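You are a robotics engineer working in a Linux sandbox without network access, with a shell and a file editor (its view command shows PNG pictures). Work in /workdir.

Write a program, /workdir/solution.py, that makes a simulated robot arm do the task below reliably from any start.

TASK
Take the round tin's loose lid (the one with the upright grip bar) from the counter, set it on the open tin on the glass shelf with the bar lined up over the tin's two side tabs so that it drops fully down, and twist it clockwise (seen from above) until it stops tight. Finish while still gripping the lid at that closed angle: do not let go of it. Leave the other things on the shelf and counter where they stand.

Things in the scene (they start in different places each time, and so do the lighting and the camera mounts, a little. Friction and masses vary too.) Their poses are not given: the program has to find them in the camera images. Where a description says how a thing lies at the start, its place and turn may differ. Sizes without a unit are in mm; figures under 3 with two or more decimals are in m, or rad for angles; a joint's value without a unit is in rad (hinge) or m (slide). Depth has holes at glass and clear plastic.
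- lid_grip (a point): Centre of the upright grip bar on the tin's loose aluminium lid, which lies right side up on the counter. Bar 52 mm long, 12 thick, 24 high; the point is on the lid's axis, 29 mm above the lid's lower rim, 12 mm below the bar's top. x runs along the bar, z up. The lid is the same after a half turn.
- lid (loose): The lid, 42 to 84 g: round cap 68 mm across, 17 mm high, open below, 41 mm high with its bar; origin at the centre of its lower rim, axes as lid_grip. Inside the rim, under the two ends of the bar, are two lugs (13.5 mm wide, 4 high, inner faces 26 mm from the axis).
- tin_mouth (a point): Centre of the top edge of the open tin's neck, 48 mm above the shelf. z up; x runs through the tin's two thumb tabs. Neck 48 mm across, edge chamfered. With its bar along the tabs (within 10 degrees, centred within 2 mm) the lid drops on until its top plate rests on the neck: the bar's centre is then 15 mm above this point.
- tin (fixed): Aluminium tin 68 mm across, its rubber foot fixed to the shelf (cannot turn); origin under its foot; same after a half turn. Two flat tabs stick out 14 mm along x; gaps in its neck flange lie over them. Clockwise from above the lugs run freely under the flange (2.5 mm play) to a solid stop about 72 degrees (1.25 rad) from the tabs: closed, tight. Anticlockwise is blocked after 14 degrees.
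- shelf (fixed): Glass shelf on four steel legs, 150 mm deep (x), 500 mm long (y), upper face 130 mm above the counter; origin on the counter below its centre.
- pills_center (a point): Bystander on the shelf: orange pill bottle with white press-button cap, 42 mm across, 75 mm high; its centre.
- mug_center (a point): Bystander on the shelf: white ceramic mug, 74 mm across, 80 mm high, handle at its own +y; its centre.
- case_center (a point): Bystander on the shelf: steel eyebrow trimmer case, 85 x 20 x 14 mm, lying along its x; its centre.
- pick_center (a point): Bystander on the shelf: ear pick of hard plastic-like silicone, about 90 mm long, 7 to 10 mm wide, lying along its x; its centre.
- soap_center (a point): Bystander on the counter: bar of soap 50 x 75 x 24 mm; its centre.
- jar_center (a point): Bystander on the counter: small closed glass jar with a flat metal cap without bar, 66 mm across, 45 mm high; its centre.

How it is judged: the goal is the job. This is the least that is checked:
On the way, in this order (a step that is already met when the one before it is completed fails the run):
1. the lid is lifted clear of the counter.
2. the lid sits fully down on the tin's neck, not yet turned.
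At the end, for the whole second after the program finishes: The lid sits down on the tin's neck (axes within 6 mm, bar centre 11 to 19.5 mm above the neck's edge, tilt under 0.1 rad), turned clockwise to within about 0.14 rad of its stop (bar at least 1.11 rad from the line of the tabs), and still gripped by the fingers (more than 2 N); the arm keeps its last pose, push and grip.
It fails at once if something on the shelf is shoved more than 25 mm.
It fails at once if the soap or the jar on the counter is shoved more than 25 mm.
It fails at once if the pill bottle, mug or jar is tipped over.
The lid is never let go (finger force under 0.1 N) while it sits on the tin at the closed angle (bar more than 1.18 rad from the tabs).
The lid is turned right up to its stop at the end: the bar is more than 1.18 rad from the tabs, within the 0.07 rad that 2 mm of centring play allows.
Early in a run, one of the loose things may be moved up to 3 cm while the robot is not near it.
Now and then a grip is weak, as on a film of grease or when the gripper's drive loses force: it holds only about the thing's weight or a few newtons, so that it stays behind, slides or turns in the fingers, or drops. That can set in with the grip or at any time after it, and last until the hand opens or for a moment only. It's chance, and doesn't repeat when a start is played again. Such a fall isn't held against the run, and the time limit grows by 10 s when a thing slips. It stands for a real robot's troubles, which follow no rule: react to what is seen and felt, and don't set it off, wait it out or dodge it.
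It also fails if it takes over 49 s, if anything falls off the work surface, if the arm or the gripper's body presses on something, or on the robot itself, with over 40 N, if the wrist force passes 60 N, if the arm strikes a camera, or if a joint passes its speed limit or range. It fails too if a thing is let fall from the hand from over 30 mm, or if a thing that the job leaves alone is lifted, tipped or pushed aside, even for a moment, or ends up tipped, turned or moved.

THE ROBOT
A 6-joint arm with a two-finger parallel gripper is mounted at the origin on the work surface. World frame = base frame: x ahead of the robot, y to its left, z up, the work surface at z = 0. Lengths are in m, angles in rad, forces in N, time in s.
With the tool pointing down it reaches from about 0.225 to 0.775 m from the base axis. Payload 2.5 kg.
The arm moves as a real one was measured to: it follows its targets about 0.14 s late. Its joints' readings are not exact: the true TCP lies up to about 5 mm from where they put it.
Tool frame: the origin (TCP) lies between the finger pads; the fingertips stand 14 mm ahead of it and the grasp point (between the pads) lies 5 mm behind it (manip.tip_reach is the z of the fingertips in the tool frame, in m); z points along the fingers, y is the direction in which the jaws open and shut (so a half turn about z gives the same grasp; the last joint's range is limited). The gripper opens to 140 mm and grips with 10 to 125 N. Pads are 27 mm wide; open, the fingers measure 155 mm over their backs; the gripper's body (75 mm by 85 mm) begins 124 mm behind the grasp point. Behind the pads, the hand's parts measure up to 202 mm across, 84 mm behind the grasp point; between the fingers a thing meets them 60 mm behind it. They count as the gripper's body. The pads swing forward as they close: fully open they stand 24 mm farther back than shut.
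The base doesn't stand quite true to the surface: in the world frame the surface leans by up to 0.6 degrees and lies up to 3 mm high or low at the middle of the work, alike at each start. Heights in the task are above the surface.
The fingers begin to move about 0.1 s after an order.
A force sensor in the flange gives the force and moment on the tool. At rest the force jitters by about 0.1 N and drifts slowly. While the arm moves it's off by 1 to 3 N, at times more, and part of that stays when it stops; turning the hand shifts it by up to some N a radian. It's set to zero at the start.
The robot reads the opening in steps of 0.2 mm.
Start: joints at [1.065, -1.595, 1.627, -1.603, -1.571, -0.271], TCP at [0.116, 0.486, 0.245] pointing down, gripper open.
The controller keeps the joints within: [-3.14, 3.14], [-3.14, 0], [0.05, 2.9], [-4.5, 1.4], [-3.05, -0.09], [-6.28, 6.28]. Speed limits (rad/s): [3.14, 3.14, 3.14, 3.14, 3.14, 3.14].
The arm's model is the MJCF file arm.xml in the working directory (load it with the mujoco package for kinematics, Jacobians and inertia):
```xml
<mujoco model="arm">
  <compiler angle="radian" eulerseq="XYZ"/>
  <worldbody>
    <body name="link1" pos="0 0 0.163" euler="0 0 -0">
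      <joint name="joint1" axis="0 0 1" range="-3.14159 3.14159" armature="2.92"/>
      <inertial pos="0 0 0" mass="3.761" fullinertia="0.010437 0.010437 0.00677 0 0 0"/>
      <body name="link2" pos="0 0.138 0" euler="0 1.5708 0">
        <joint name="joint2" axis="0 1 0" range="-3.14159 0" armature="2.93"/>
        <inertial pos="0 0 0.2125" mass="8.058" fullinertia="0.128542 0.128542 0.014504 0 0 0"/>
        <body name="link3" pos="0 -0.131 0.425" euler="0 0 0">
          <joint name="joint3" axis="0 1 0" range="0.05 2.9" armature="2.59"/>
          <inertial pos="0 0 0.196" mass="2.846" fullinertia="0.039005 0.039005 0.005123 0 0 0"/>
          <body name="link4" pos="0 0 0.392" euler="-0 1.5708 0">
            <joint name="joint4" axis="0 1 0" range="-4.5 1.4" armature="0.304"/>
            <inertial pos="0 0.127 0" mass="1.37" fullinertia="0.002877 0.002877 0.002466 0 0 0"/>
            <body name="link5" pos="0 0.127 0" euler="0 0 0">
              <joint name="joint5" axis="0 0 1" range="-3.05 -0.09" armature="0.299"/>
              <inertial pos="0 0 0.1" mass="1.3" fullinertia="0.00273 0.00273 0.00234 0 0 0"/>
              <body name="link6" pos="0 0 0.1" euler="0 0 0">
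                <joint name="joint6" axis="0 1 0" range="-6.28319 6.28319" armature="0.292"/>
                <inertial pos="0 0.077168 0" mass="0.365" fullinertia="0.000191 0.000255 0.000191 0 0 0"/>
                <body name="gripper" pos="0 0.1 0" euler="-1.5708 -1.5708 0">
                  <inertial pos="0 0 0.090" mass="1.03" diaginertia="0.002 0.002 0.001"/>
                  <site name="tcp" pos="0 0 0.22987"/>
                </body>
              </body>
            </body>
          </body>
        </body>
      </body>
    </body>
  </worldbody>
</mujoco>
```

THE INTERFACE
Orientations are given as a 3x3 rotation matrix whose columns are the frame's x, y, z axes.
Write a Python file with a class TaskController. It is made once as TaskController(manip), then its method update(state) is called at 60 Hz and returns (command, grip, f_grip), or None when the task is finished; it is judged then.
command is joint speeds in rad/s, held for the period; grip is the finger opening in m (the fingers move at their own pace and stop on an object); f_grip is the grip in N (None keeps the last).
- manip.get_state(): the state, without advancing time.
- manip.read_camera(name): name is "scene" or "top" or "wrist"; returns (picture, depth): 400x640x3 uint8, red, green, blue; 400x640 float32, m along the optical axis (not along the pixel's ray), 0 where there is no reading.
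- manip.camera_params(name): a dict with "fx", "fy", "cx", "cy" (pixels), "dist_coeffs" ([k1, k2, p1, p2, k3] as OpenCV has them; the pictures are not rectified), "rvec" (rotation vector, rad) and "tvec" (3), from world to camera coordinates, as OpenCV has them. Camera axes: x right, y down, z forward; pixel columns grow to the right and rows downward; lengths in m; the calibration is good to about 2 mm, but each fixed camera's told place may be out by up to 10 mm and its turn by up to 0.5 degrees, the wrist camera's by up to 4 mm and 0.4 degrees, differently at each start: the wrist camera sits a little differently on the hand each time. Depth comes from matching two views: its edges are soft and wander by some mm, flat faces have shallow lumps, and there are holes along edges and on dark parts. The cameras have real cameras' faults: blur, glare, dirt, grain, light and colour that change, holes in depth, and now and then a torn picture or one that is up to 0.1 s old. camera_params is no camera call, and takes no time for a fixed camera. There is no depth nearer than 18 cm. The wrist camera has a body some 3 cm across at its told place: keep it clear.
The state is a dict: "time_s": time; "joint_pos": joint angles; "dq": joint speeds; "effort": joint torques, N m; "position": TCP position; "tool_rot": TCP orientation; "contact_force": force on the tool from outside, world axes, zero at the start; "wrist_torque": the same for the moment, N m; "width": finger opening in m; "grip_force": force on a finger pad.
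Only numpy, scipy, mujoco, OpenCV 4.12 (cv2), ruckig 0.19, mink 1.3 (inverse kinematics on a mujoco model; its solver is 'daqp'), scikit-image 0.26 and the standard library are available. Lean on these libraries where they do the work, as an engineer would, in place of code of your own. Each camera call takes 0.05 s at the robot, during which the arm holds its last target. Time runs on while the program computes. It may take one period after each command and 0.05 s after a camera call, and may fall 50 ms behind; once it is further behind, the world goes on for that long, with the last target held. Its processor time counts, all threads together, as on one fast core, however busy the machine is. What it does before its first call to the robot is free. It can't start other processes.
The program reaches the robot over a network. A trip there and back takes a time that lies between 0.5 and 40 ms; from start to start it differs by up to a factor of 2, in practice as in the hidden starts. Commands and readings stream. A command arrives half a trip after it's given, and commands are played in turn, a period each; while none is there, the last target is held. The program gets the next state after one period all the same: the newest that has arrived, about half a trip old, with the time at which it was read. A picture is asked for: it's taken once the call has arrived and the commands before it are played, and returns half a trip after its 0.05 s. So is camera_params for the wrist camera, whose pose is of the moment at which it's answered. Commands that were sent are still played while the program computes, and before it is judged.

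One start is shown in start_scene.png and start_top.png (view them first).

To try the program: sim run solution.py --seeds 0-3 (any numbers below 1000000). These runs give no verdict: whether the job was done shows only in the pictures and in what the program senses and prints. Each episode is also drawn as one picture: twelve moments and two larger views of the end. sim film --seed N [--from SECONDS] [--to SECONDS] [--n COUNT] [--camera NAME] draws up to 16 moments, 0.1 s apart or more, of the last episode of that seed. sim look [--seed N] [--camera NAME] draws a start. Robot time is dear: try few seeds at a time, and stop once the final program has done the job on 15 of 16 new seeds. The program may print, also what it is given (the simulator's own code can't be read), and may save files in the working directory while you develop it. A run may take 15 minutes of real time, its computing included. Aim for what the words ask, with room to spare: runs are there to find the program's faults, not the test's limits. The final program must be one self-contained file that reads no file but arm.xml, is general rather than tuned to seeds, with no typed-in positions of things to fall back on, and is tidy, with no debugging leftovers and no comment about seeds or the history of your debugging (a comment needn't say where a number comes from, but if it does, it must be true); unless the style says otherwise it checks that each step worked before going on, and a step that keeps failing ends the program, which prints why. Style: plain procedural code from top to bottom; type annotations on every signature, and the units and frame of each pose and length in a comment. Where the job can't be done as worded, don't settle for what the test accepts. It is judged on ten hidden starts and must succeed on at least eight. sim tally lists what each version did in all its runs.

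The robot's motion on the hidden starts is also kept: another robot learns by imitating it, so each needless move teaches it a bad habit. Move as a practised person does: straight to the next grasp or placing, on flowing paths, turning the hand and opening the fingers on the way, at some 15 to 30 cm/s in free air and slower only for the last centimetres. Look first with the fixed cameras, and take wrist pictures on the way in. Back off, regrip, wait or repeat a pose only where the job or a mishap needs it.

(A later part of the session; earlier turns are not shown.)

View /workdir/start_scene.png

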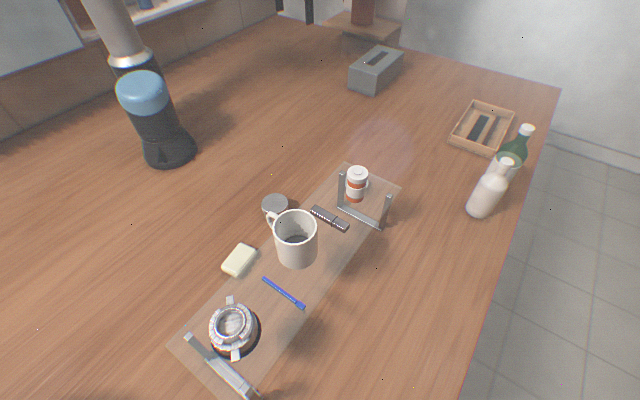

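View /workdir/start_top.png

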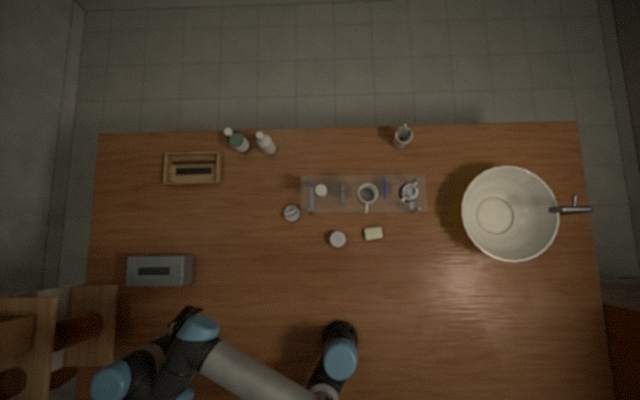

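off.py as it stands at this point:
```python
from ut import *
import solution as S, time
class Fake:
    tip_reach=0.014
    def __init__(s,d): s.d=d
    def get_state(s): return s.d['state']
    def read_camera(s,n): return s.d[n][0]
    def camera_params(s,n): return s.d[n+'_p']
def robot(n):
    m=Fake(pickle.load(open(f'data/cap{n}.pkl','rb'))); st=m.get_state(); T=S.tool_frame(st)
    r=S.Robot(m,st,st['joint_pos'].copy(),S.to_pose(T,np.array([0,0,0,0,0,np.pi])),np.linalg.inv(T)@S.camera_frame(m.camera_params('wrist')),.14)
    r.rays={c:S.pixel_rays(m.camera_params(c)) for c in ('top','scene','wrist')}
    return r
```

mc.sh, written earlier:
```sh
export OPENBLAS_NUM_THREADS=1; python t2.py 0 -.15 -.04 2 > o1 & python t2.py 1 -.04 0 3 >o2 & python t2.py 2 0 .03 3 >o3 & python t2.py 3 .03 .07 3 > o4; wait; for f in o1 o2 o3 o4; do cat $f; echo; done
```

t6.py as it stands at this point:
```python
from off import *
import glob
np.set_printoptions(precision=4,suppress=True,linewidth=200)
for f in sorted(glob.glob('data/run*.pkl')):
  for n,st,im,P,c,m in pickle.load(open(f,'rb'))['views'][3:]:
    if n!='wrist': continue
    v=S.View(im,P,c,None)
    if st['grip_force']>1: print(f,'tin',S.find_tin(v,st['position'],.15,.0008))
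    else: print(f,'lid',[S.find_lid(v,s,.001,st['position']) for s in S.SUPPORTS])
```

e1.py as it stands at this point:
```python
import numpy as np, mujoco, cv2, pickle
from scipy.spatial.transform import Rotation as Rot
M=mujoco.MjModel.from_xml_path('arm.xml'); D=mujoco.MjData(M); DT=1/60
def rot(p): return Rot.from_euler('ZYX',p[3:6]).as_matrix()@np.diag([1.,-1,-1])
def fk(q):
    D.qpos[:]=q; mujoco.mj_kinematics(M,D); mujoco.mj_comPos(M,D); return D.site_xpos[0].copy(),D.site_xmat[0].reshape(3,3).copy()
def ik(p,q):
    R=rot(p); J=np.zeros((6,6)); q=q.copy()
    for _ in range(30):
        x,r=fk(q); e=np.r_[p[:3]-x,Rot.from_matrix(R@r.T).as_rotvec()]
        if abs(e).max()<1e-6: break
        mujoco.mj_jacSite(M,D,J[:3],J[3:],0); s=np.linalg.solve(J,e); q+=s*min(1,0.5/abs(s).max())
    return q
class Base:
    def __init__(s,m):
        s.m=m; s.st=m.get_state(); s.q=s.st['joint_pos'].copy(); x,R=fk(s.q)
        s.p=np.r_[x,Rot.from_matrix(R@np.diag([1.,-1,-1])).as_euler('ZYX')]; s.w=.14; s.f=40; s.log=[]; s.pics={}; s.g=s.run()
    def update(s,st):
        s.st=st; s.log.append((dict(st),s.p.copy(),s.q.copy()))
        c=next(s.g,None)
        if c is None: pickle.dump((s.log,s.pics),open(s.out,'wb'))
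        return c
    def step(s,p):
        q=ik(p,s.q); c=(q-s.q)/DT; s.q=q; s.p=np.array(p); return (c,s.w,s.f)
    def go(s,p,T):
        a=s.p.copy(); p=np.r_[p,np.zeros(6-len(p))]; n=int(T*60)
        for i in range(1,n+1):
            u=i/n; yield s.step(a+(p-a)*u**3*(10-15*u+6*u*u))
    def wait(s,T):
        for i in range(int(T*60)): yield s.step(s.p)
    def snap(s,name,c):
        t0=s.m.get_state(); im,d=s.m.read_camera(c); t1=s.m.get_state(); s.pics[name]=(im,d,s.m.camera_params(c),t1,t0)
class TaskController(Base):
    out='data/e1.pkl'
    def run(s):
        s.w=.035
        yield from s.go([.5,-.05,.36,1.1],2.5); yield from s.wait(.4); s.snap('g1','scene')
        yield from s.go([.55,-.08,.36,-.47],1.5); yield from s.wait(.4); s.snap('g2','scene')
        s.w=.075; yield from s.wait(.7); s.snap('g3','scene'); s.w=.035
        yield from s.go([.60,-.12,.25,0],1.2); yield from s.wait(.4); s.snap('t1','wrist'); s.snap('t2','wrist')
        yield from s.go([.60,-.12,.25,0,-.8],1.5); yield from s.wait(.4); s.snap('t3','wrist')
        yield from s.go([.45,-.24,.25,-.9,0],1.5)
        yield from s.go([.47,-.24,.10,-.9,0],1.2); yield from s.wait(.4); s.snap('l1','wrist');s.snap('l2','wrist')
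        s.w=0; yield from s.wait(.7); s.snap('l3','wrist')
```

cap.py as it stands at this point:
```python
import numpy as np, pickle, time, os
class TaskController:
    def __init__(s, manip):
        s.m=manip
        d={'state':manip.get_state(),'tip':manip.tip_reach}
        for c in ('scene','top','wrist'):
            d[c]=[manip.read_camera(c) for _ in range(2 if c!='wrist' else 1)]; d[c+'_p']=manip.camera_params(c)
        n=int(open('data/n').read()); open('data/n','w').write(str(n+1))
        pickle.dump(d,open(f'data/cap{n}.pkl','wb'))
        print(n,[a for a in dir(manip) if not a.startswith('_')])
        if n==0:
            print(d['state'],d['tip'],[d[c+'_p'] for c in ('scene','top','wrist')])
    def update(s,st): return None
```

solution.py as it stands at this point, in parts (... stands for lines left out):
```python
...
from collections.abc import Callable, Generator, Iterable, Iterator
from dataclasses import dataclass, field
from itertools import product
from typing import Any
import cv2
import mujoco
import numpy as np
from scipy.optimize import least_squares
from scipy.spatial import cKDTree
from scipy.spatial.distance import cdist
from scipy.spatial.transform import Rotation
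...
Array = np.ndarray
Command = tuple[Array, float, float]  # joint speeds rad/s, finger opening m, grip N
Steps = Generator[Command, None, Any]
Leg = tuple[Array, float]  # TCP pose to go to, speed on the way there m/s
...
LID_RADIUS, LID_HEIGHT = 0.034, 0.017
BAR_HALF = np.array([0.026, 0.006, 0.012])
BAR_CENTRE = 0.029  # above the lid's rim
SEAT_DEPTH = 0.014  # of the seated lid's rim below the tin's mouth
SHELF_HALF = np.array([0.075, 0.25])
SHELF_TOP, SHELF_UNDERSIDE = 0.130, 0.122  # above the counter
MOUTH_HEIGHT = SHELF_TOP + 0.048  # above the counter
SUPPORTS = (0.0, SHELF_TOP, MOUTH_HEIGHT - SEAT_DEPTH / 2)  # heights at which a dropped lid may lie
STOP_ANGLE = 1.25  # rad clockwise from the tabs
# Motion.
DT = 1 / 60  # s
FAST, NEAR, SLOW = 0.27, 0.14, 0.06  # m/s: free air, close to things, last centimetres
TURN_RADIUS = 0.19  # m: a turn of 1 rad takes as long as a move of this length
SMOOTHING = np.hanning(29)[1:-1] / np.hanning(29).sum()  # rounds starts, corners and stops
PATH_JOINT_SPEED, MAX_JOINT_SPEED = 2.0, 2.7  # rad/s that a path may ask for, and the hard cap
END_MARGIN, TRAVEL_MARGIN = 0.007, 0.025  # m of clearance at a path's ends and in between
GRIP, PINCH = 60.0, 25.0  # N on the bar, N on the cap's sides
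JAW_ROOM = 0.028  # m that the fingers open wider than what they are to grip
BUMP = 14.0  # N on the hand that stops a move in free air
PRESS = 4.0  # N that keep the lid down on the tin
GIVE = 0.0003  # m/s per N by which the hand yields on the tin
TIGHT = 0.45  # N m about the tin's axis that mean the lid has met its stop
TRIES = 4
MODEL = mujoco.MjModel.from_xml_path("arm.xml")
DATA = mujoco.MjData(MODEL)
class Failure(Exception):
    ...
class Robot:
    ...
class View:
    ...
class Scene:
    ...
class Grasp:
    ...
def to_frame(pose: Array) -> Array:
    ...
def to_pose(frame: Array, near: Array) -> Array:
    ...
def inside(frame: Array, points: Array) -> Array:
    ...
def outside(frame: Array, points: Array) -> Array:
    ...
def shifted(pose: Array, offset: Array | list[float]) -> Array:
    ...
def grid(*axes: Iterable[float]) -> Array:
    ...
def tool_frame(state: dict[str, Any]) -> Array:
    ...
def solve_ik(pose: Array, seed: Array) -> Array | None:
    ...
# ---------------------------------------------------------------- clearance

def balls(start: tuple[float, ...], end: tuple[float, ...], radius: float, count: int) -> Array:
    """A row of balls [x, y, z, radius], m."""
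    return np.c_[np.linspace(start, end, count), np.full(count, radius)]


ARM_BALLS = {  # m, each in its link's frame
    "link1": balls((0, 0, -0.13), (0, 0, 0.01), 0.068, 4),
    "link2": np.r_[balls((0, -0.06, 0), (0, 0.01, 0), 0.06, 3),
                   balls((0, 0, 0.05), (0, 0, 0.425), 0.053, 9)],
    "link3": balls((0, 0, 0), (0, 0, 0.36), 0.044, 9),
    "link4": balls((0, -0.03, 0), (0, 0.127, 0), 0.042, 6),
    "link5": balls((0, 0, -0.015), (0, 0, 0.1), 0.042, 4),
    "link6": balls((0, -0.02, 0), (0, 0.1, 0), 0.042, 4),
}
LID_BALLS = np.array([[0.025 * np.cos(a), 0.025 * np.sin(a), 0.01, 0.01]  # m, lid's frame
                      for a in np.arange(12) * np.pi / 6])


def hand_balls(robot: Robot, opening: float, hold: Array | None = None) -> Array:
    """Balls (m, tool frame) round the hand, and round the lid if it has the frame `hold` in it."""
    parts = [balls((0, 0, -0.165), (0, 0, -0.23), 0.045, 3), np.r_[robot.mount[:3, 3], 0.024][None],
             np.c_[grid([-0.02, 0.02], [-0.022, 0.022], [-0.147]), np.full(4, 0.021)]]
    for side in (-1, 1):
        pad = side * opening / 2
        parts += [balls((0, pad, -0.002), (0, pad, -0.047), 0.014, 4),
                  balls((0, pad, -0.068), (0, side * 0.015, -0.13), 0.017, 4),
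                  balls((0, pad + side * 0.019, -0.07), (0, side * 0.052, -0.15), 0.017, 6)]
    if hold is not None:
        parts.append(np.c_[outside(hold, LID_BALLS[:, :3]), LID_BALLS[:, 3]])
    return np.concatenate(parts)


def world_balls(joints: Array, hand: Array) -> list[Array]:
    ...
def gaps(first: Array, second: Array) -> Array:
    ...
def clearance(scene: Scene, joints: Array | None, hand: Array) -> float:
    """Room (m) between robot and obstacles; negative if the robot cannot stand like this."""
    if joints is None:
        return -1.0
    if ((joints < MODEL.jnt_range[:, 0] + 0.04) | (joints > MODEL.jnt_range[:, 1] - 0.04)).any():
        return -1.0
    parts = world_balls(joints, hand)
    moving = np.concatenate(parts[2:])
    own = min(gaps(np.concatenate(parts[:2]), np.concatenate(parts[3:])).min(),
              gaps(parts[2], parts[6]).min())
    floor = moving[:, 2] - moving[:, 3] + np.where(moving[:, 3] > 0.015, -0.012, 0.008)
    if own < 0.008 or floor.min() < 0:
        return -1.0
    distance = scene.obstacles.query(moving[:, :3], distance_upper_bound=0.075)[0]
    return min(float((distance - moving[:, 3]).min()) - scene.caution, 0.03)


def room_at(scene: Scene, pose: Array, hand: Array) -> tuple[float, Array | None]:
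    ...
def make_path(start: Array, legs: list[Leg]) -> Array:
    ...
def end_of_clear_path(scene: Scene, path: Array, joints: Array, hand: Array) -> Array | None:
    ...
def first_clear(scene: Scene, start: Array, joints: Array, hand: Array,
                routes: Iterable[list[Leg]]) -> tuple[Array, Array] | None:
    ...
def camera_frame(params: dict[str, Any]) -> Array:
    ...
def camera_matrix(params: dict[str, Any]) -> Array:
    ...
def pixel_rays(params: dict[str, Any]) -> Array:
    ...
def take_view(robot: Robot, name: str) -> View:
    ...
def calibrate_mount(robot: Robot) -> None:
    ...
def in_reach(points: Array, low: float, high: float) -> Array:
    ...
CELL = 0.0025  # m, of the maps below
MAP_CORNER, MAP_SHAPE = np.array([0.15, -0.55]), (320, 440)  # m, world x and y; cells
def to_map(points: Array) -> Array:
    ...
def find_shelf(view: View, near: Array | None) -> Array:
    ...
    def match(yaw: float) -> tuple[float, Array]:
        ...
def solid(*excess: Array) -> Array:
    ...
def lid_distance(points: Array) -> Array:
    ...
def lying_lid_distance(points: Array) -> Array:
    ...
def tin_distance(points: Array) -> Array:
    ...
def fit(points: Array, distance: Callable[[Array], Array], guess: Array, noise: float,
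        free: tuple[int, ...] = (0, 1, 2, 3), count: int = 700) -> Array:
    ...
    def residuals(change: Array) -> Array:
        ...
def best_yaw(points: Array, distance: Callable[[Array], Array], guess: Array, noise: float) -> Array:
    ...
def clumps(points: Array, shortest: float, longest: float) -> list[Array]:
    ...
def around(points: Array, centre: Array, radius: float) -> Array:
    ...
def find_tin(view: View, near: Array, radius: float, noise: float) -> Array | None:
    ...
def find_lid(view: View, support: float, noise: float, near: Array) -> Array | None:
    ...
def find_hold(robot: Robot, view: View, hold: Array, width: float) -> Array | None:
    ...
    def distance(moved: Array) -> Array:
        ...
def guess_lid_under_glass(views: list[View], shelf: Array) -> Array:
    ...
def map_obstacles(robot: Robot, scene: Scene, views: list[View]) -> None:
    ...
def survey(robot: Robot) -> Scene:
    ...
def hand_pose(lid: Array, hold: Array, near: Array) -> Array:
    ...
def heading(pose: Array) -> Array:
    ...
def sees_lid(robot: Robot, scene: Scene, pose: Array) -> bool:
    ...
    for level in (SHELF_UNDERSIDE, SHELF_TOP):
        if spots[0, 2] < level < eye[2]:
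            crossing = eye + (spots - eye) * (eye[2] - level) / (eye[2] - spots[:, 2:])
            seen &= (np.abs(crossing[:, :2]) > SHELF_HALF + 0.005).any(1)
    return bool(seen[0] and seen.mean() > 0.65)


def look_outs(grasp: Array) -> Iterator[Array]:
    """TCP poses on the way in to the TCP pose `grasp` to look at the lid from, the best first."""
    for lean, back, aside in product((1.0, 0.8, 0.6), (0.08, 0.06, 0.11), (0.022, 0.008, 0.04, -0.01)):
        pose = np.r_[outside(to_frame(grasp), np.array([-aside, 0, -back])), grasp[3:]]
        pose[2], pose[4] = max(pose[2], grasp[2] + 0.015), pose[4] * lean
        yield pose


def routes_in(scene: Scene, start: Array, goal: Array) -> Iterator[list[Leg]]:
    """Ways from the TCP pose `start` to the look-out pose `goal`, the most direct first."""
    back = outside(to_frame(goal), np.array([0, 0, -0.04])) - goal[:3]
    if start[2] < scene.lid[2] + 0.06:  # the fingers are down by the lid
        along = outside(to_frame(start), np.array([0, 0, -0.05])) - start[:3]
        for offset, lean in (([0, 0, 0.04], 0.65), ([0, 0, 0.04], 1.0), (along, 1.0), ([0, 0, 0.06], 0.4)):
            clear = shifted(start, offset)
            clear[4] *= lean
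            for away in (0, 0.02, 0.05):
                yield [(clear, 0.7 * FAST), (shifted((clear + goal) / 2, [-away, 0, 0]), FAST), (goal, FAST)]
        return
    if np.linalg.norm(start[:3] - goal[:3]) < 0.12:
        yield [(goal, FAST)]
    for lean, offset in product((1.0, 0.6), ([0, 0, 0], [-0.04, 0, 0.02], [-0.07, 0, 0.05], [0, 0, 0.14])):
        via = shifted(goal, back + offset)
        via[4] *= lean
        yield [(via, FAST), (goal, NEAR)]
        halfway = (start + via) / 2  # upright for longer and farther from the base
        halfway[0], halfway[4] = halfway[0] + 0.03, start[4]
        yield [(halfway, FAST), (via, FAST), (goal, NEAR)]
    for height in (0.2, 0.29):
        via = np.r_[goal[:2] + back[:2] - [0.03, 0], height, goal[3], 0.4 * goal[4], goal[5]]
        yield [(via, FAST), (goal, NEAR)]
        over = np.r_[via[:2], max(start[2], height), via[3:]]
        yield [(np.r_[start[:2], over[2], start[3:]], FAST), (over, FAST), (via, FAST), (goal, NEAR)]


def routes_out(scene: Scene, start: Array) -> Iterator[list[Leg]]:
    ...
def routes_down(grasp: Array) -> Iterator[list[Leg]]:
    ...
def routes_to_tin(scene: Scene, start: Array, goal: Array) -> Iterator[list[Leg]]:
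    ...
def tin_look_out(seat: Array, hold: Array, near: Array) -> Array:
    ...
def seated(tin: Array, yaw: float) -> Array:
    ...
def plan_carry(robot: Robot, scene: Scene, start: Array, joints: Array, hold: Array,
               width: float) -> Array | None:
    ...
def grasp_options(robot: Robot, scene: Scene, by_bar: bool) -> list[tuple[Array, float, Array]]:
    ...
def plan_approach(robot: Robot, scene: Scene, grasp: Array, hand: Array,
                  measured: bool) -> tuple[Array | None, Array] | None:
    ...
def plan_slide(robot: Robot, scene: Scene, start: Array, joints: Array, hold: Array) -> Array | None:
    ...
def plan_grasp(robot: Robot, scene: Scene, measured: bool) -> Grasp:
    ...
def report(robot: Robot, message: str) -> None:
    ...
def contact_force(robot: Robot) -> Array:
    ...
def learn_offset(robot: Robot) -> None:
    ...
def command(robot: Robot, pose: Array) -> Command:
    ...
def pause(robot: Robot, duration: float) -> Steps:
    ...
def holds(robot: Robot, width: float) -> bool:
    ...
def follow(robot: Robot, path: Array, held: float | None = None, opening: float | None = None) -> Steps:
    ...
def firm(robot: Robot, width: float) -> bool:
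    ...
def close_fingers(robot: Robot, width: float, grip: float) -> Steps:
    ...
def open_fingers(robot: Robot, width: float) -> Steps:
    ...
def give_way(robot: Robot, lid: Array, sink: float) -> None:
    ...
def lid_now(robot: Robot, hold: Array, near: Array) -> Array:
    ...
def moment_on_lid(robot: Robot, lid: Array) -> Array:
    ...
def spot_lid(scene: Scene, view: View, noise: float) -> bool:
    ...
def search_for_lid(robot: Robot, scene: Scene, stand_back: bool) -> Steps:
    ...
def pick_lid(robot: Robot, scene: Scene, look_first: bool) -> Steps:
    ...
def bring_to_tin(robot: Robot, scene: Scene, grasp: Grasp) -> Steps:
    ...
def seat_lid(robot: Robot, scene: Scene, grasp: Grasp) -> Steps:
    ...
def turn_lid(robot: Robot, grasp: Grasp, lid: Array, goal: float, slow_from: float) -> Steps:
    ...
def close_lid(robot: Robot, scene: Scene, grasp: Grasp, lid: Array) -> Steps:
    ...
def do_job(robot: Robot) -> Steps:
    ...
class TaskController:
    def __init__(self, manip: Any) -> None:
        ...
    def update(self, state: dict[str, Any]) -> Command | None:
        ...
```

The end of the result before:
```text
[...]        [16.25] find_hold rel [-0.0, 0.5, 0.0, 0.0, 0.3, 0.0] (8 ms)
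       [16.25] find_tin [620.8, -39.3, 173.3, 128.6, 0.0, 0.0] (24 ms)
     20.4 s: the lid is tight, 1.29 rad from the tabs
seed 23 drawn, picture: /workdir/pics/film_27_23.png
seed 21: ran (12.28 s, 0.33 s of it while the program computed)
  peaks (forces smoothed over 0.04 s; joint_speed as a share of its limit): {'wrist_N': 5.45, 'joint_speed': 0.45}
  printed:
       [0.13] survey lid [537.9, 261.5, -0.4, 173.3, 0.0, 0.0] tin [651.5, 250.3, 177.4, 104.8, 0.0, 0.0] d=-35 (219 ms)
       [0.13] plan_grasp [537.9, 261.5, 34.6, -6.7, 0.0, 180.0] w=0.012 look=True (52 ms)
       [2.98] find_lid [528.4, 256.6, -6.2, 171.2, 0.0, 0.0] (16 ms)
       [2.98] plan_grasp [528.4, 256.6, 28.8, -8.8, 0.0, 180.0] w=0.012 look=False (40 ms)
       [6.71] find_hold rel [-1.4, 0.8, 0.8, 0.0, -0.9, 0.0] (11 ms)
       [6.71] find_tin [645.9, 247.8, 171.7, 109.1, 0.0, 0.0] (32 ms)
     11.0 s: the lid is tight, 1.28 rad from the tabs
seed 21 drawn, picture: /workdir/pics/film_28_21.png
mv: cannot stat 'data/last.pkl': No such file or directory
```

```bash
cd /workdir; sim film --seed 4 --from 5.5 --to 6.7 --n 6 --camera scene;  sim film --seed 4 --from 5.5 --to 6.7 --n 6 --camera top; python - <<'E'
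from off import *
np.set_printoptions(precision=3,suppress=True,linewidth=200)
r=robot(4); sc=S.survey(r); g=S.plan_grasp(r,sc,False); q=r.joints; hand=S.hand_balls(r,.096); print(len(g.way_in)/60)
for i,p in enumerate(g.way_in):
    q=S.solve_ik(p,q)
    if i>110 and i%8==0:
        P=S.world_balls(q,hand); print(i,p,q,'own',np.array([S.gaps(P[a],P[b]).min() for a,b in ((0,2),(0,3),(1,3),(1,4),(1,5),(1,6),(2,5),(2,6))]),'floor',[round(float((x[:,2]-x[:,3]).min()),3) for x in P[2:]],round(S.clearance(sc,q,hand),3))
E
```

View /workdir/pics/film_23_4.png

```text
picture: /workdir/pics/part_0_4.png
picture: /workdir/pics/part_1_4.png
4.366666666666666
112 [ 0.34   0.098  0.281  0.049 -0.256  3.142] [-0.163 -2.186  2.018 -1.654 -1.517 -0.205] own [0.261 0.317 0.259 0.245 0.317 0.261 0.097 0.124] floor [0.466, 0.534, 0.53, 0.462, 0.269] 0.03
120 [ 0.358  0.066  0.284 -0.054 -0.277  3.142] [-0.244 -2.173  2.016 -1.686 -1.519 -0.183] own [0.262 0.318 0.259 0.245 0.321 0.274 0.097 0.124] floor [0.469, 0.533, 0.529, 0.463, 0.272] 0.03
128 [ 0.376  0.036  0.287 -0.156 -0.298  3.142] [-0.311 -2.15   2.01  -1.726 -1.526 -0.148] own [0.263 0.319 0.26  0.246 0.328 0.291 0.097 0.124] floor [0.475, 0.531, 0.527, 0.465, 0.275] 0.03
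136 [ 0.39   0.012  0.285 -0.234 -0.321  3.142] [-0.354 -2.131  2.021 -1.78  -1.533 -0.113] own [0.261 0.316 0.258 0.244 0.331 0.305 0.097 0.125] floor [0.479, 0.524, 0.52, 0.461, 0.273] 0.03
144 [ 0.398  0.004  0.272 -0.261 -0.352  3.142] [-0.367 -2.137  2.072 -1.856 -1.534 -0.1  ] own [0.251 0.298 0.249 0.234 0.326 0.302 0.096 0.125] floor [0.478, 0.505, 0.5, 0.446, 0.26] 0.03
152 [ 0.402  0.003  0.254 -0.262 -0.386  3.142] [-0.368 -2.153  2.143 -1.945 -1.531 -0.098] own [0.235 0.273 0.235 0.221 0.313 0.29  0.095 0.126] floor [0.474, 0.48, 0.474, 0.425, 0.242] 0.03
160 [ 0.406  0.002  0.236 -0.262 -0.42   3.142] [-0.368 -2.166  2.214 -2.037 -1.528 -0.097] own [0.219 0.248 0.219 0.204 0.3   0.278 0.094 0.127] floor [0.454, 0.454, 0.448, 0.404, 0.224] 0.03
168 [ 0.411  0.002  0.217 -0.262 -0.455  3.142] [-0.368 -2.174  2.284 -2.132 -1.524 -0.096] own [0.2   0.222 0.202 0.187 0.282 0.266 0.093 0.128] floor [0.43, 0.428, 0.422, 0.382, 0.205] 0.03
176 [ 0.415  0.001  0.199 -0.262 -0.489  3.142] [-0.369 -2.176  2.352 -2.233 -1.521 -0.094] own [0.18  0.197 0.183 0.168 0.266 0.254 0.092 0.129] floor [0.405, 0.402, 0.395, 0.36, 0.187] 0.03
184 [ 0.419  0.001  0.181 -0.262 -0.523  3.142] [-0.369 -2.171  2.42  -2.34  -1.517 -0.093] own [0.159 0.171 0.164 0.149 0.25  0.243 0.09  0.129] floor [0.381, 0.375, 0.368, 0.338, 0.169] 0.03
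192 [ 0.423  0.     0.163 -0.262 -0.557  3.142] [-0.369 -2.156  2.486 -2.455 -1.514 -0.091] own [0.138 0.146 0.145 0.13  0.234 0.23  0.088 0.129] floor [0.357, 0.348, 0.34, 0.316, 0.151] 0.03
200 [ 0.427 -0.     0.145 -0.262 -0.591  3.142] [-0.369 -2.129  2.551 -2.581 -1.511 -0.089] own [0.116 0.122 0.123 0.108 0.219 0.216 0.086 0.129] floor [0.332, 0.321, 0.313, 0.294, 0.132] 0.025
208 [ 0.431 -0.001  0.127 -0.262 -0.626  3.142] [-0.369 -2.087  2.614 -2.721 -1.508 -0.087] own [0.094 0.098 0.103 0.088 0.201 0.203 0.083 0.128] floor [0.308, 0.294, 0.285, 0.271, 0.114] 0.017
216 [ 0.435 -0.002  0.108 -0.262 -0.66   3.142] [-0.369 -2.023  2.673 -2.879 -1.505 -0.085] own [0.072 0.075 0.083 0.069 0.176 0.19  0.08  0.127] floor [0.283, 0.266, 0.257, 0.248, 0.096] 0.016
224 [ 0.439 -0.002  0.09  -0.262 -0.694  3.142] [-0.369 -1.931  2.729 -3.061 -1.502 -0.082] own [0.053 0.054 0.063 0.048 0.151 0.179 0.077 0.125] floor [0.259, 0.238, 0.228, 0.225, 0.078] 0.024
232 [ 0.444 -0.003  0.072 -0.262 -0.728  3.142] [-0.368 -1.803  2.78  -3.273 -1.5   -0.08 ] own [0.036 0.035 0.044 0.031 0.123 0.17  0.072 0.122] floor [0.234, 0.21, 0.2, 0.201, 0.059] 0.03
240 [ 0.448 -0.003  0.054 -0.262 -0.762  3.142] [-0.368 -1.635  2.821 -3.516 -1.498 -0.077] own [0.023 0.02  0.029 0.017 0.093 0.162 0.068 0.117] floor [0.209, 0.182, 0.171, 0.178, 0.041] 0.03
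248 [ 0.451 -0.003  0.04  -0.262 -0.787  3.142] [-0.367 -1.481  2.845 -3.72  -1.496 -0.075] own [0.016 0.013 0.02  0.011 0.069 0.158 0.059 0.113] floor [0.19, 0.161, 0.15, 0.161, 0.028] 0.03
256 [ 0.452 -0.004  0.036 -0.262 -0.796  3.142] [-0.367 -1.426  2.851 -3.788 -1.496 -0.074] own [0.014 0.011 0.018 0.009 0.061 0.155 0.057 0.112] floor [0.183, 0.154, 0.143, 0.155, 0.024] 0.03
```

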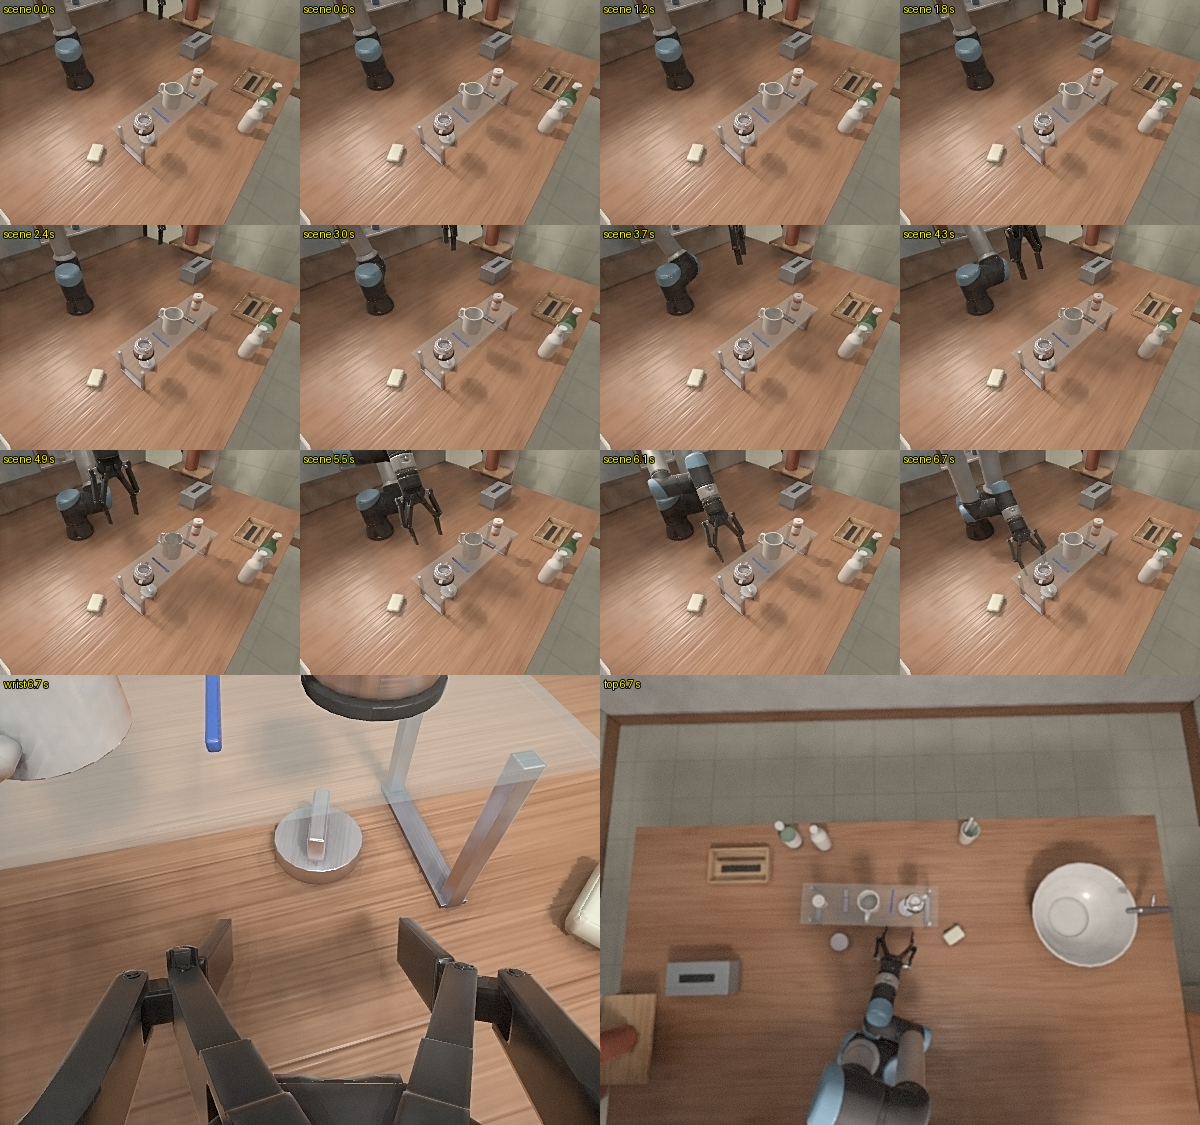

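View /workdir/pics/part_0_4.png

```bash
cd /workdir; python - <<'E'
from off import *
import glob
np.set_printoptions(precision=3,suppress=True,linewidth=200)
r=robot(4); hand=S.hand_balls(r,.096)
for f in sorted(glob.glob('data/run*.pkl')):
    T=pickle.load(open(f,'rb'))['ticks'][::3]; G=[]
    for s,p,_ in T:
        P=S.world_balls(s['joint_pos'],hand); G.append([S.gaps(P[a],P[b]).min() for a,b in ((0,2),(0,3),(1,3),(1,4),(1,5),(1,6),(2,5),(2,6))]+[-s['joint_pos'][2]])
    print(f,np.min(G,0))
# arm surface in link frames from the fixed cameras
import mujoco
ims=[]
log,pics=pickle.load(open('data/e1.pkl','rb'))
C=[(pickle.load(open(f'data/cap{n}.pkl','rb'))) for n in (1,2)]
src=[(c[k][0][1],c[k+'_p'],c['state']) for c in C for k in ('top','scene')]+[(pics[k][1],pics[k][2],pics[k][3]) for k in ('g1','g2')]
for b,ax,xr,yr in (('link1',(1,2),(-.12,.24),(-.17,.19)),('link2',(1,2),(-.15,.15),(-.08,.22)),('link4',(1,0),(-.12,.22),(-.17,.17)),('link5',(2,0),(-.12,.22),(-.17,.17)),('link6',(1,0),(-.12,.22),(-.17,.17)),('link3',(1,2),(-.15,.15),(.2,.5))):
    Q=[]
    for d,p,s in src:
        P=cloud(d,p)[d>0]; P=P[P[:,2]>.02]; S.DATA.qpos[:]=s['joint_pos']; mujoco.mj_kinematics(S.MODEL,S.DATA); B=S.DATA.body(b); q=(P-B.xpos)@B.xmat.reshape(3,3); o=3-sum(ax); Q.append(q[abs(q[:,o])<.07])
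    Q=np.concatenate(Q); im=scat(Q[:,ax[0]],Q[:,ax[1]],Q[:,3-sum(ax)],xr,yr)
    k=500/(xr[1]-xr[0])
    for x in S.ARM_BALLS[b]: cv2.circle(im,(int((x[ax[0]]-xr[0])*k),500-int((x[ax[1]]-yr[0])*k)),int(x[3]*k),(0,0,0))
    cv2.putText(im,b,(30,30),0,1,(0,0,0),2); ims.append(im)
cv2.imwrite('a.png',np.vstack([np.hstack(ims[:3]),np.hstack(ims[3:])]))
E
```

View /workdir/a.png

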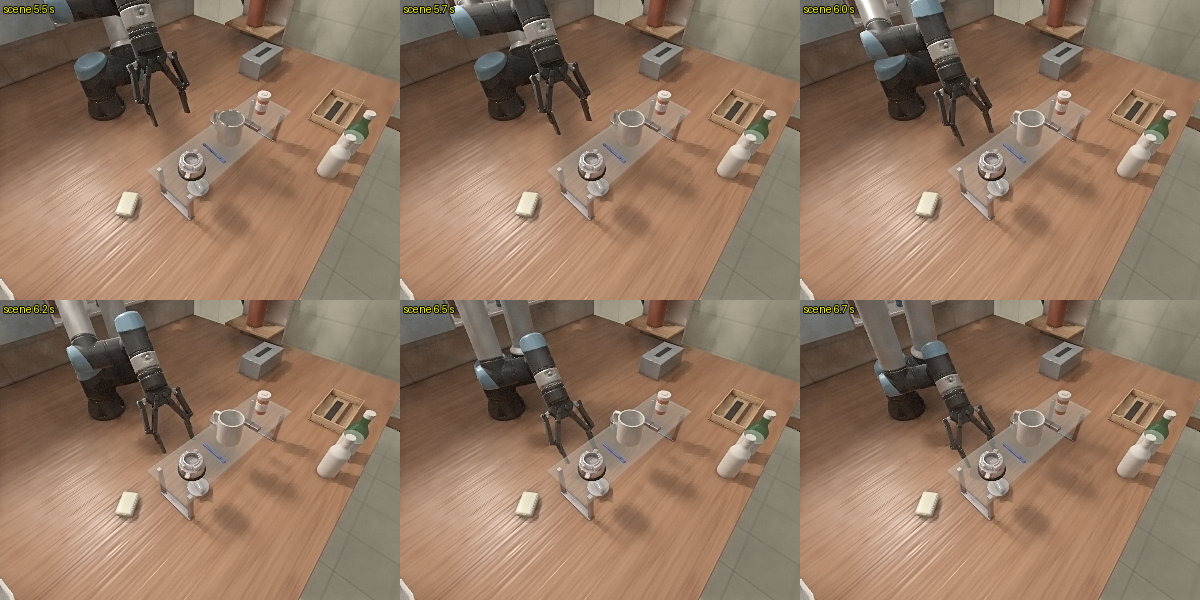

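```text
data/run0.pkl [ 0.092  0.097  0.102  0.087  0.18   0.169  0.074  0.096 -2.617]
data/run1.pkl [ 0.246  0.29   0.244  0.231  0.286  0.213  0.094  0.12  -2.096]
data/run11.pkl [ 0.033  0.031  0.042  0.027  0.11   0.089  0.066  0.09  -2.785]
data/run2.pkl [ 0.027  0.025  0.027  0.02   0.069  0.108  0.035  0.108 -2.825]
data/run21.pkl [ 0.294  0.397  0.288  0.273  0.376  0.375  0.094  0.094 -1.792]
data/run23.pkl [ 0.04   0.039  0.046  0.033  0.115  0.176  0.065  0.109 -2.775]
data/run47.pkl [ 0.226  0.26   0.224  0.209  0.324  0.253  0.093  0.119 -2.19 ]
data/run5.pkl [ 0.229  0.262  0.228  0.217  0.246  0.11   0.093  0.118 -2.173]
data/run55.pkl [ 0.021  0.019  0.029  0.015  0.12   0.101  0.073  0.097 -2.819]
data/run6.pkl [ 0.256  0.308  0.254  0.24   0.301  0.19   0.094  0.119 -2.046]
data/run7.pkl [ 0.253  0.304  0.25   0.235  0.312  0.207  0.093  0.119 -2.066]
data/run8.pkl [ 0.222  0.253  0.22   0.205  0.229  0.094  0.093  0.118 -2.209]
data/run9.pkl [ 0.27   0.334  0.265  0.25   0.345  0.272  0.093  0.118 -1.981]
```

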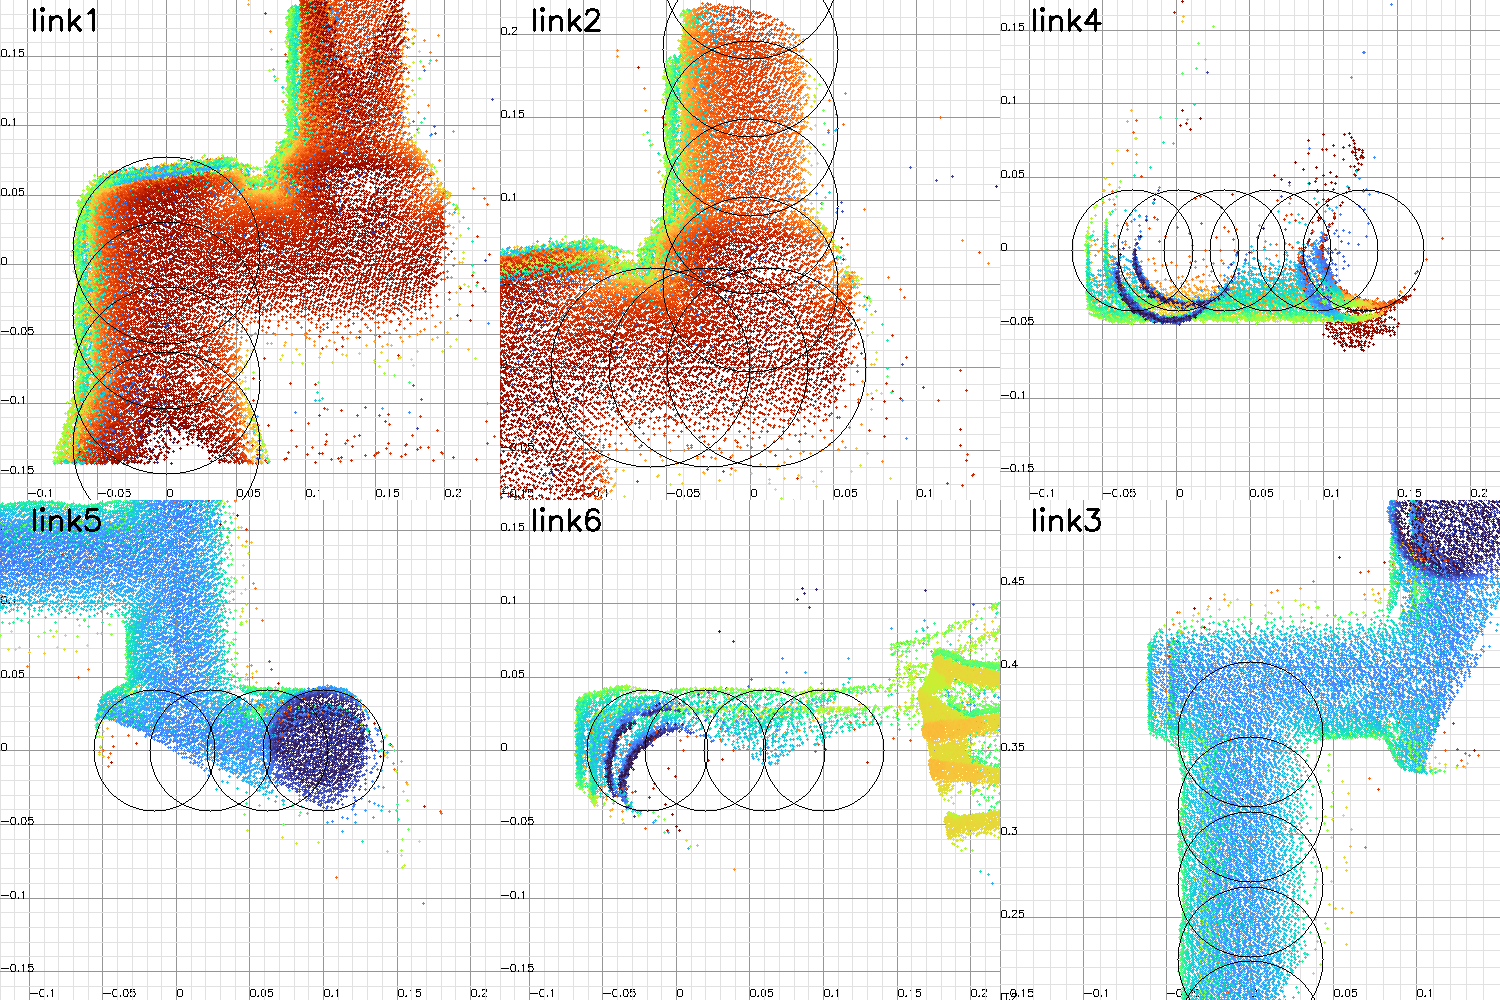

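```bash
cd /workdir; python - <<'E'
s=open('solution.py').read()
def rep(a,b):
    global s
    assert s.count(a)==1,(s.count(a),a); s=s.replace(a,b)
def block(a,b,new):
    global s
    i=s.index(a); j=s.index(b,i); s=s[:i]+new+s[j:]
block("ARM_BALLS = {","def hand_balls(",'''def ring(axis: int, along: float, radius: float, size: float) -> Array:
    """Balls of radius `size` on a circle round a coordinate axis, `along` it; all in m."""
    angles = np.arange(12) * np.pi / 6
    centres = np.insert(radius * np.c_[np.cos(angles), np.sin(angles)], axis, along, axis=1)
    return np.c_[centres, np.full(12, size)]


ARM_BALLS = {  # m, each in its link's frame; the rings are the rims of the joint housings
    "link1": np.r_[balls((0, 0, -0.13), (0, 0, 0.01), 0.065, 6), ring(2, 0.055, 0.042, 0.02)],
    "link2": np.r_[balls((0, -0.07, 0), (0, 0.02, 0), 0.061, 5), ring(1, 0.055, 0.042, 0.02),
                   balls((0, 0, 0.03), (0, 0, 0.425), 0.056, 13)],
    "link3": balls((0, 0, 0), (0, 0, 0.392), 0.044, 13),
    "link4": np.r_[balls((0, -0.03, 0), (0, 0.127, 0), 0.042, 8), ring(1, -0.047, 0.025, 0.017)],
    "link5": np.r_[balls((0, 0, -0.015), (0, 0, 0.1), 0.042, 6), ring(2, -0.045, 0.025, 0.017)],
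    "link6": np.r_[balls((0, -0.02, 0), (0, 0.1, 0), 0.042, 5), ring(1, -0.047, 0.025, 0.017)],
}
LID_BALLS = ring(2, 0.01, 0.025, 0.01)  # m, lid's frame


''')
rep('''              gaps(parts[2], parts[6]).min())''','''              gaps(parts[0], parts[2]).min(), gaps(parts[2], parts[6]).min())''')
rep("if own < 0.008 or","if own < SELF_MARGIN or")
rep("GRIP, PINCH =","SELF_MARGIN = 0.012  # m between the robot's own parts\nGRIP, PINCH =")
block("def look_outs(","def routes_in(",'''def look_outs(grasp: Array) -> Iterator[Array]:
    """TCP poses on the way in to the TCP pose `grasp` to look at the lid from, the best first.

    A leaning hand may have to stand swung aside to keep its wrist off the robot's shoulder."""
    swings = (0.0, 0.3, -0.3, 0.55, -0.55) if abs(grasp[4]) > 0.5 else (0.0,)
    for swing, lean, back, aside in product(swings, (1.0, 0.8), (0.08, 0.06), (0.022, 0.005, 0.04)):
        pose = grasp + [0, 0, 0, swing, 0, 0]
        pose[:3] = outside(to_frame(pose), np.array([-aside, 0, -back]))
        pose[2], pose[4] = max(pose[2], grasp[2] + 0.015), pose[4] * lean
        yield pose


''')
open('solution.py','w').write(s)
E
python - <<'E'
from off import *
import glob
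np.set_printoptions(precision=3,suppress=True,linewidth=200)
r=robot(4); hand=S.hand_balls(r,.096)
def G(q):
    P=S.world_balls(q,hand); return np.array([S.gaps(P[a],P[b]).min() for a,b in ((0,2),(0,3),(0,4),(1,3),(1,4),(1,5),(1,6),(2,6))])
for q in ([-0.368,-1.635,2.821,-3.516,-1.498,-0.077],[-0.367,-1.481,2.845,-3.72,-1.496,-0.075],[-0.367,-1.426,2.851,-3.788,-1.496,-0.074]): print(G(np.array(q)))
for n in (2,55,11,23):
    print(n,np.min([G(s['joint_pos']) for s,_,_ in pickle.load(open(f'data/run{n}.pkl','rb'))['ticks'][::3]],0))
E
bash mc.sh | tail -n 43
```

```text
[0.011 0.016 0.058 0.026 0.001 0.079 0.161 0.106]
[ 0.008  0.015  0.055  0.017 -0.006  0.054  0.154  0.106]
[ 0.009  0.013  0.055  0.015 -0.007  0.047  0.151  0.106]
2 [0.024 0.025 0.061 0.025 0.004 0.057 0.091 0.087]
55 [0.004 0.005 0.047 0.027 0.005 0.117 0.089 0.08 ]
11 [0.016 0.017 0.052 0.039 0.015 0.106 0.073 0.063]
23 [0.031 0.038 0.07  0.042 0.017 0.102 0.172 0.082]
0 d 0.018 [0.503 0.136 0.    0.59 ]  | [ -4. -32.] w0.068 t0.31 L1.02 -> d-0.077 sw0.0 | [34.  0.] w0.012 t0.07 L1.02
0 d 0.008 [0.492 0.113 0.    1.766]  | [ -4. -32.] w0.068 t0.97 L1.02 -> d-0.077 sw0.0 | [-79.   0.] w0.012 t0.08 L1.02
0 d 0.013 [0.497 0.116 0.    1.328]  | [-14. -41.] w0.052 t0.06 L1.02
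2 d 0.012 [ 0.478 -0.23   0.     1.087]  | [ -3. -32.] w0.068 t0.80 L1.02 -> d-0.077 sw0.0 | [62.  0.] w0.012 t0.06 L1.02
2 d 0.003 [ 0.468 -0.258  0.     0.634]  | [ -3. -32.] w0.068 t0.23 L1.02 -> d-0.077 sw0.0 | [36.  0.] w0.012 t0.09 L1.02
2 d 0.019 [ 0.489 -0.156  0.     1.623]  | [  3. -41.] w0.052 t0.13 L1.03
4 d 0.026 [0.497 0.084 0.    2.803]  | [ -3. -40.] w0.068 t0.26 L1.02 -> d-0.076 sw-0.4 | [-42. -32.] w0.012 t0.44 L1.27
4 d 0.025 [0.497 0.104 0.    2.176]  | [ -3. -40.] w0.068 t0.27 L1.02 -> d-0.076 sw-0.4 | [12.  0.] w0.052 t0.51 L1.08
4 d 0.016 [0.483 0.009 0.    0.316]  | [ 18. -41.] w0.012 t0.11 L1.03
7 d 0.012 [0.51  0.281 0.    1.86 ]  | [ 17. -41.] w0.052 t0.09 L1.03
7 d 0.015 [0.513 0.268 0.    2.357]  | [ 34. -52.] w0.068 t0.45 L1.35 -> d-0.074 sw0.4 | [-22.  -0.] w0.012 t0.06 L1.02
7 d 0.027 [0.525 0.276 0.    0.187]  | [ 11. -41.] w0.012 t0.06 L1.02
10 d 0.017 [0.516 0.006 0.    0.201]  | [ 12. -41.] w0.012 t0.09 L1.03
10 d 0.014 [ 0.511 -0.028  0.     2.838]  | [-17. -41.] w0.012 t0.06 L1.02
10 d 0.029 [ 0.525 -0.047  0.     0.271]  | [ -3. -40.] w0.068 t0.24 L1.02 -> d-0.076 sw0.4 | [38.  0.] w0.012 t0.06 L1.02
11 d 0.029 [ 0.493 -0.035  0.     2.773]  | [-51. -62.] w0.068 t0.33 L1.00 -> d-0.075 sw0.0 NONE 22 46 t4.14
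11 d 0.021 [0.489 0.016 0.    1.724]  | [ -3. -40.] w0.068 t0.86 L1.02 -> d-0.075 sw0.8 | [-35.  -0.] w0.012 t0.10 L1.09
11 d 0.006 [0.474 0.039 0.    1.463]  | [ -6. -32.] w0.052 t0.13 L1.03
3 d 0.007 [0.542 0.015 0.    1.131]  | [-25. -41.] w0.052 t0.15 L1.01
3 d 0.003 [ 0.538 -0.043  0.     1.849]  | [ 16. -41.] w0.052 t0.09 L1.03
3 d 0.021 [0.555 0.1   0.    0.758]  | [ 13. -40.] w0.068 t0.32 L1.02 -> d-0.077 sw0.0 | [-137.   12.] w0.012 t0.27 L1.00

0 d 0.062 [0.544 0.084 0.    0.296]  | [ -3. -57.] w0.068 t0.42 L1.04 -> d-0.076 sw-0.4 NONE 20 63 t3.93
0 d 0.060 [0.549 0.211 0.    0.893]  | [ 20. -62.] w0.068 t0.39 L1.07 -> d-0.051 sw-0.8 | [-16. -40.] w0.068 t1.49 L1.18 -> d-0.077 sw0.0 | [-175.    0.] w0.012 t0.22 L1.01
0 d 0.030 [0.52  0.218 0.    0.937]  NONE 0 5 t1.75
2 d 0.045 [ 0.509 -0.265  0.     2.075]  | [-15. -52.] w0.068 t0.29 L1.14 -> d-0.077 sw0.4 | [-38.  -0.] w0.012 t0.06 L1.02
2 d 0.059 [ 0.525 -0.222  0.     2.607]  | [ -3. -52.] w0.068 t0.32 L1.05 -> d-0.077 sw0.0 | [-31.  -0.] w0.012 t0.06 L1.02
2 d 0.065 [ 0.529 -0.262  0.     2.67 ]  | [-15. -52.] w0.068 t3.83 L1.01 -> d-0.077 sw0.4 | [-4. -0.] w0.012 t0.08 L1.02
4 d 0.049 [ 0.515 -0.016  0.     2.194]  | [ -3. -46.] w0.068 t0.45 L1.07 -> d-0.075 sw-0.8 | [-10.   0.] w0.052 t0.34 L1.12
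4 d 0.065 [0.533 0.027 0.    1.765]  | [ -3. -52.] w0.068 t0.74 L1.06 -> d-0.075 sw-0.8 | [-125.   -0.] w0.012 t0.09 L1.02
4 d 0.055 [0.522 0.001 0.    0.566]  | [ -3. -52.] w0.068 t0.53 L1.06 -> d-0.075 sw-0.8 | [-13.  12.] w0.012 t0.25 L1.20
7 d 0.054 [0.552 0.278 0.    2.473]  | [214.  62.] w0.068 t3.40 L1.06 -> d-0.074 sw0.4 NONE 18 87 t3.77
7 d 0.052 [0.549 0.262 0.    1.768]  | [ 22. -57.] w0.068 t0.76 L1.06 -> d-0.076 sw-0.8 | [55.  0.] w0.012 t0.09 L1.02
7 d 0.068 [0.564 0.234 0.    2.337]  | [ 10. -57.] w0.068 t1.74 L1.05 -> d-0.074 sw0.8 | [-0.  0.] w0.012 t0.09 L1.02
10 d 0.049 [ 0.54  -0.141  0.     0.822]  | [ -3. -46.] w0.068 t0.34 L1.02 -> d-0.075 sw0.8 | [93.  0.] w0.012 t0.08 L1.02
10 d 0.043 [ 0.539 -0.047  0.     1.83 ]  | [ -3. -46.] w0.068 t0.53 L1.08 -> d-0.076 sw0.4 | [-52.   0.] w0.012 t0.10 L1.10
10 d 0.048 [ 0.54  -0.125  0.     2.22 ]  | [ -3. -46.] w0.068 t0.34 L1.02 -> d-0.076 sw0.4 | [-30.   0.] w0.012 t0.08 L1.02
11 d 0.043 [0.51  0.016 0.    2.927]  | [ -3. -46.] w0.068 t0.34 L1.02 -> d-0.075 sw-0.8 | [-58.   0.] w0.012 t0.11 L1.09
11 d 0.036 [0.505 0.045 0.    1.067]  | [ -3. -40.] w0.068 t0.41 L1.02 -> d-0.075 sw0.8 | [107.   0.] w0.012 t0.10 L1.02
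11 d 0.051 [0.532 0.267 0.    0.396]  | [  9. -57.] w0.068 t1.92 L1.05 -> d-0.027 sw-0.4 | [ -0. -41.] w0.012 t0.90 L1.12
3 d 0.032 [ 0.567 -0.003  0.     0.546]  | [  0. -40.] w0.068 t0.42 L1.02 -> d-0.077 sw0.0 | [-149.    0.] w0.012 t0.37 L1.54
3 d 0.033 [ 0.568 -0.062  0.     2.662]  | [  0. -40.] w0.068 t0.40 L1.02 -> d-0.077 sw0.0 | [-27.   0.] w0.012 t0.12 L1.02
```

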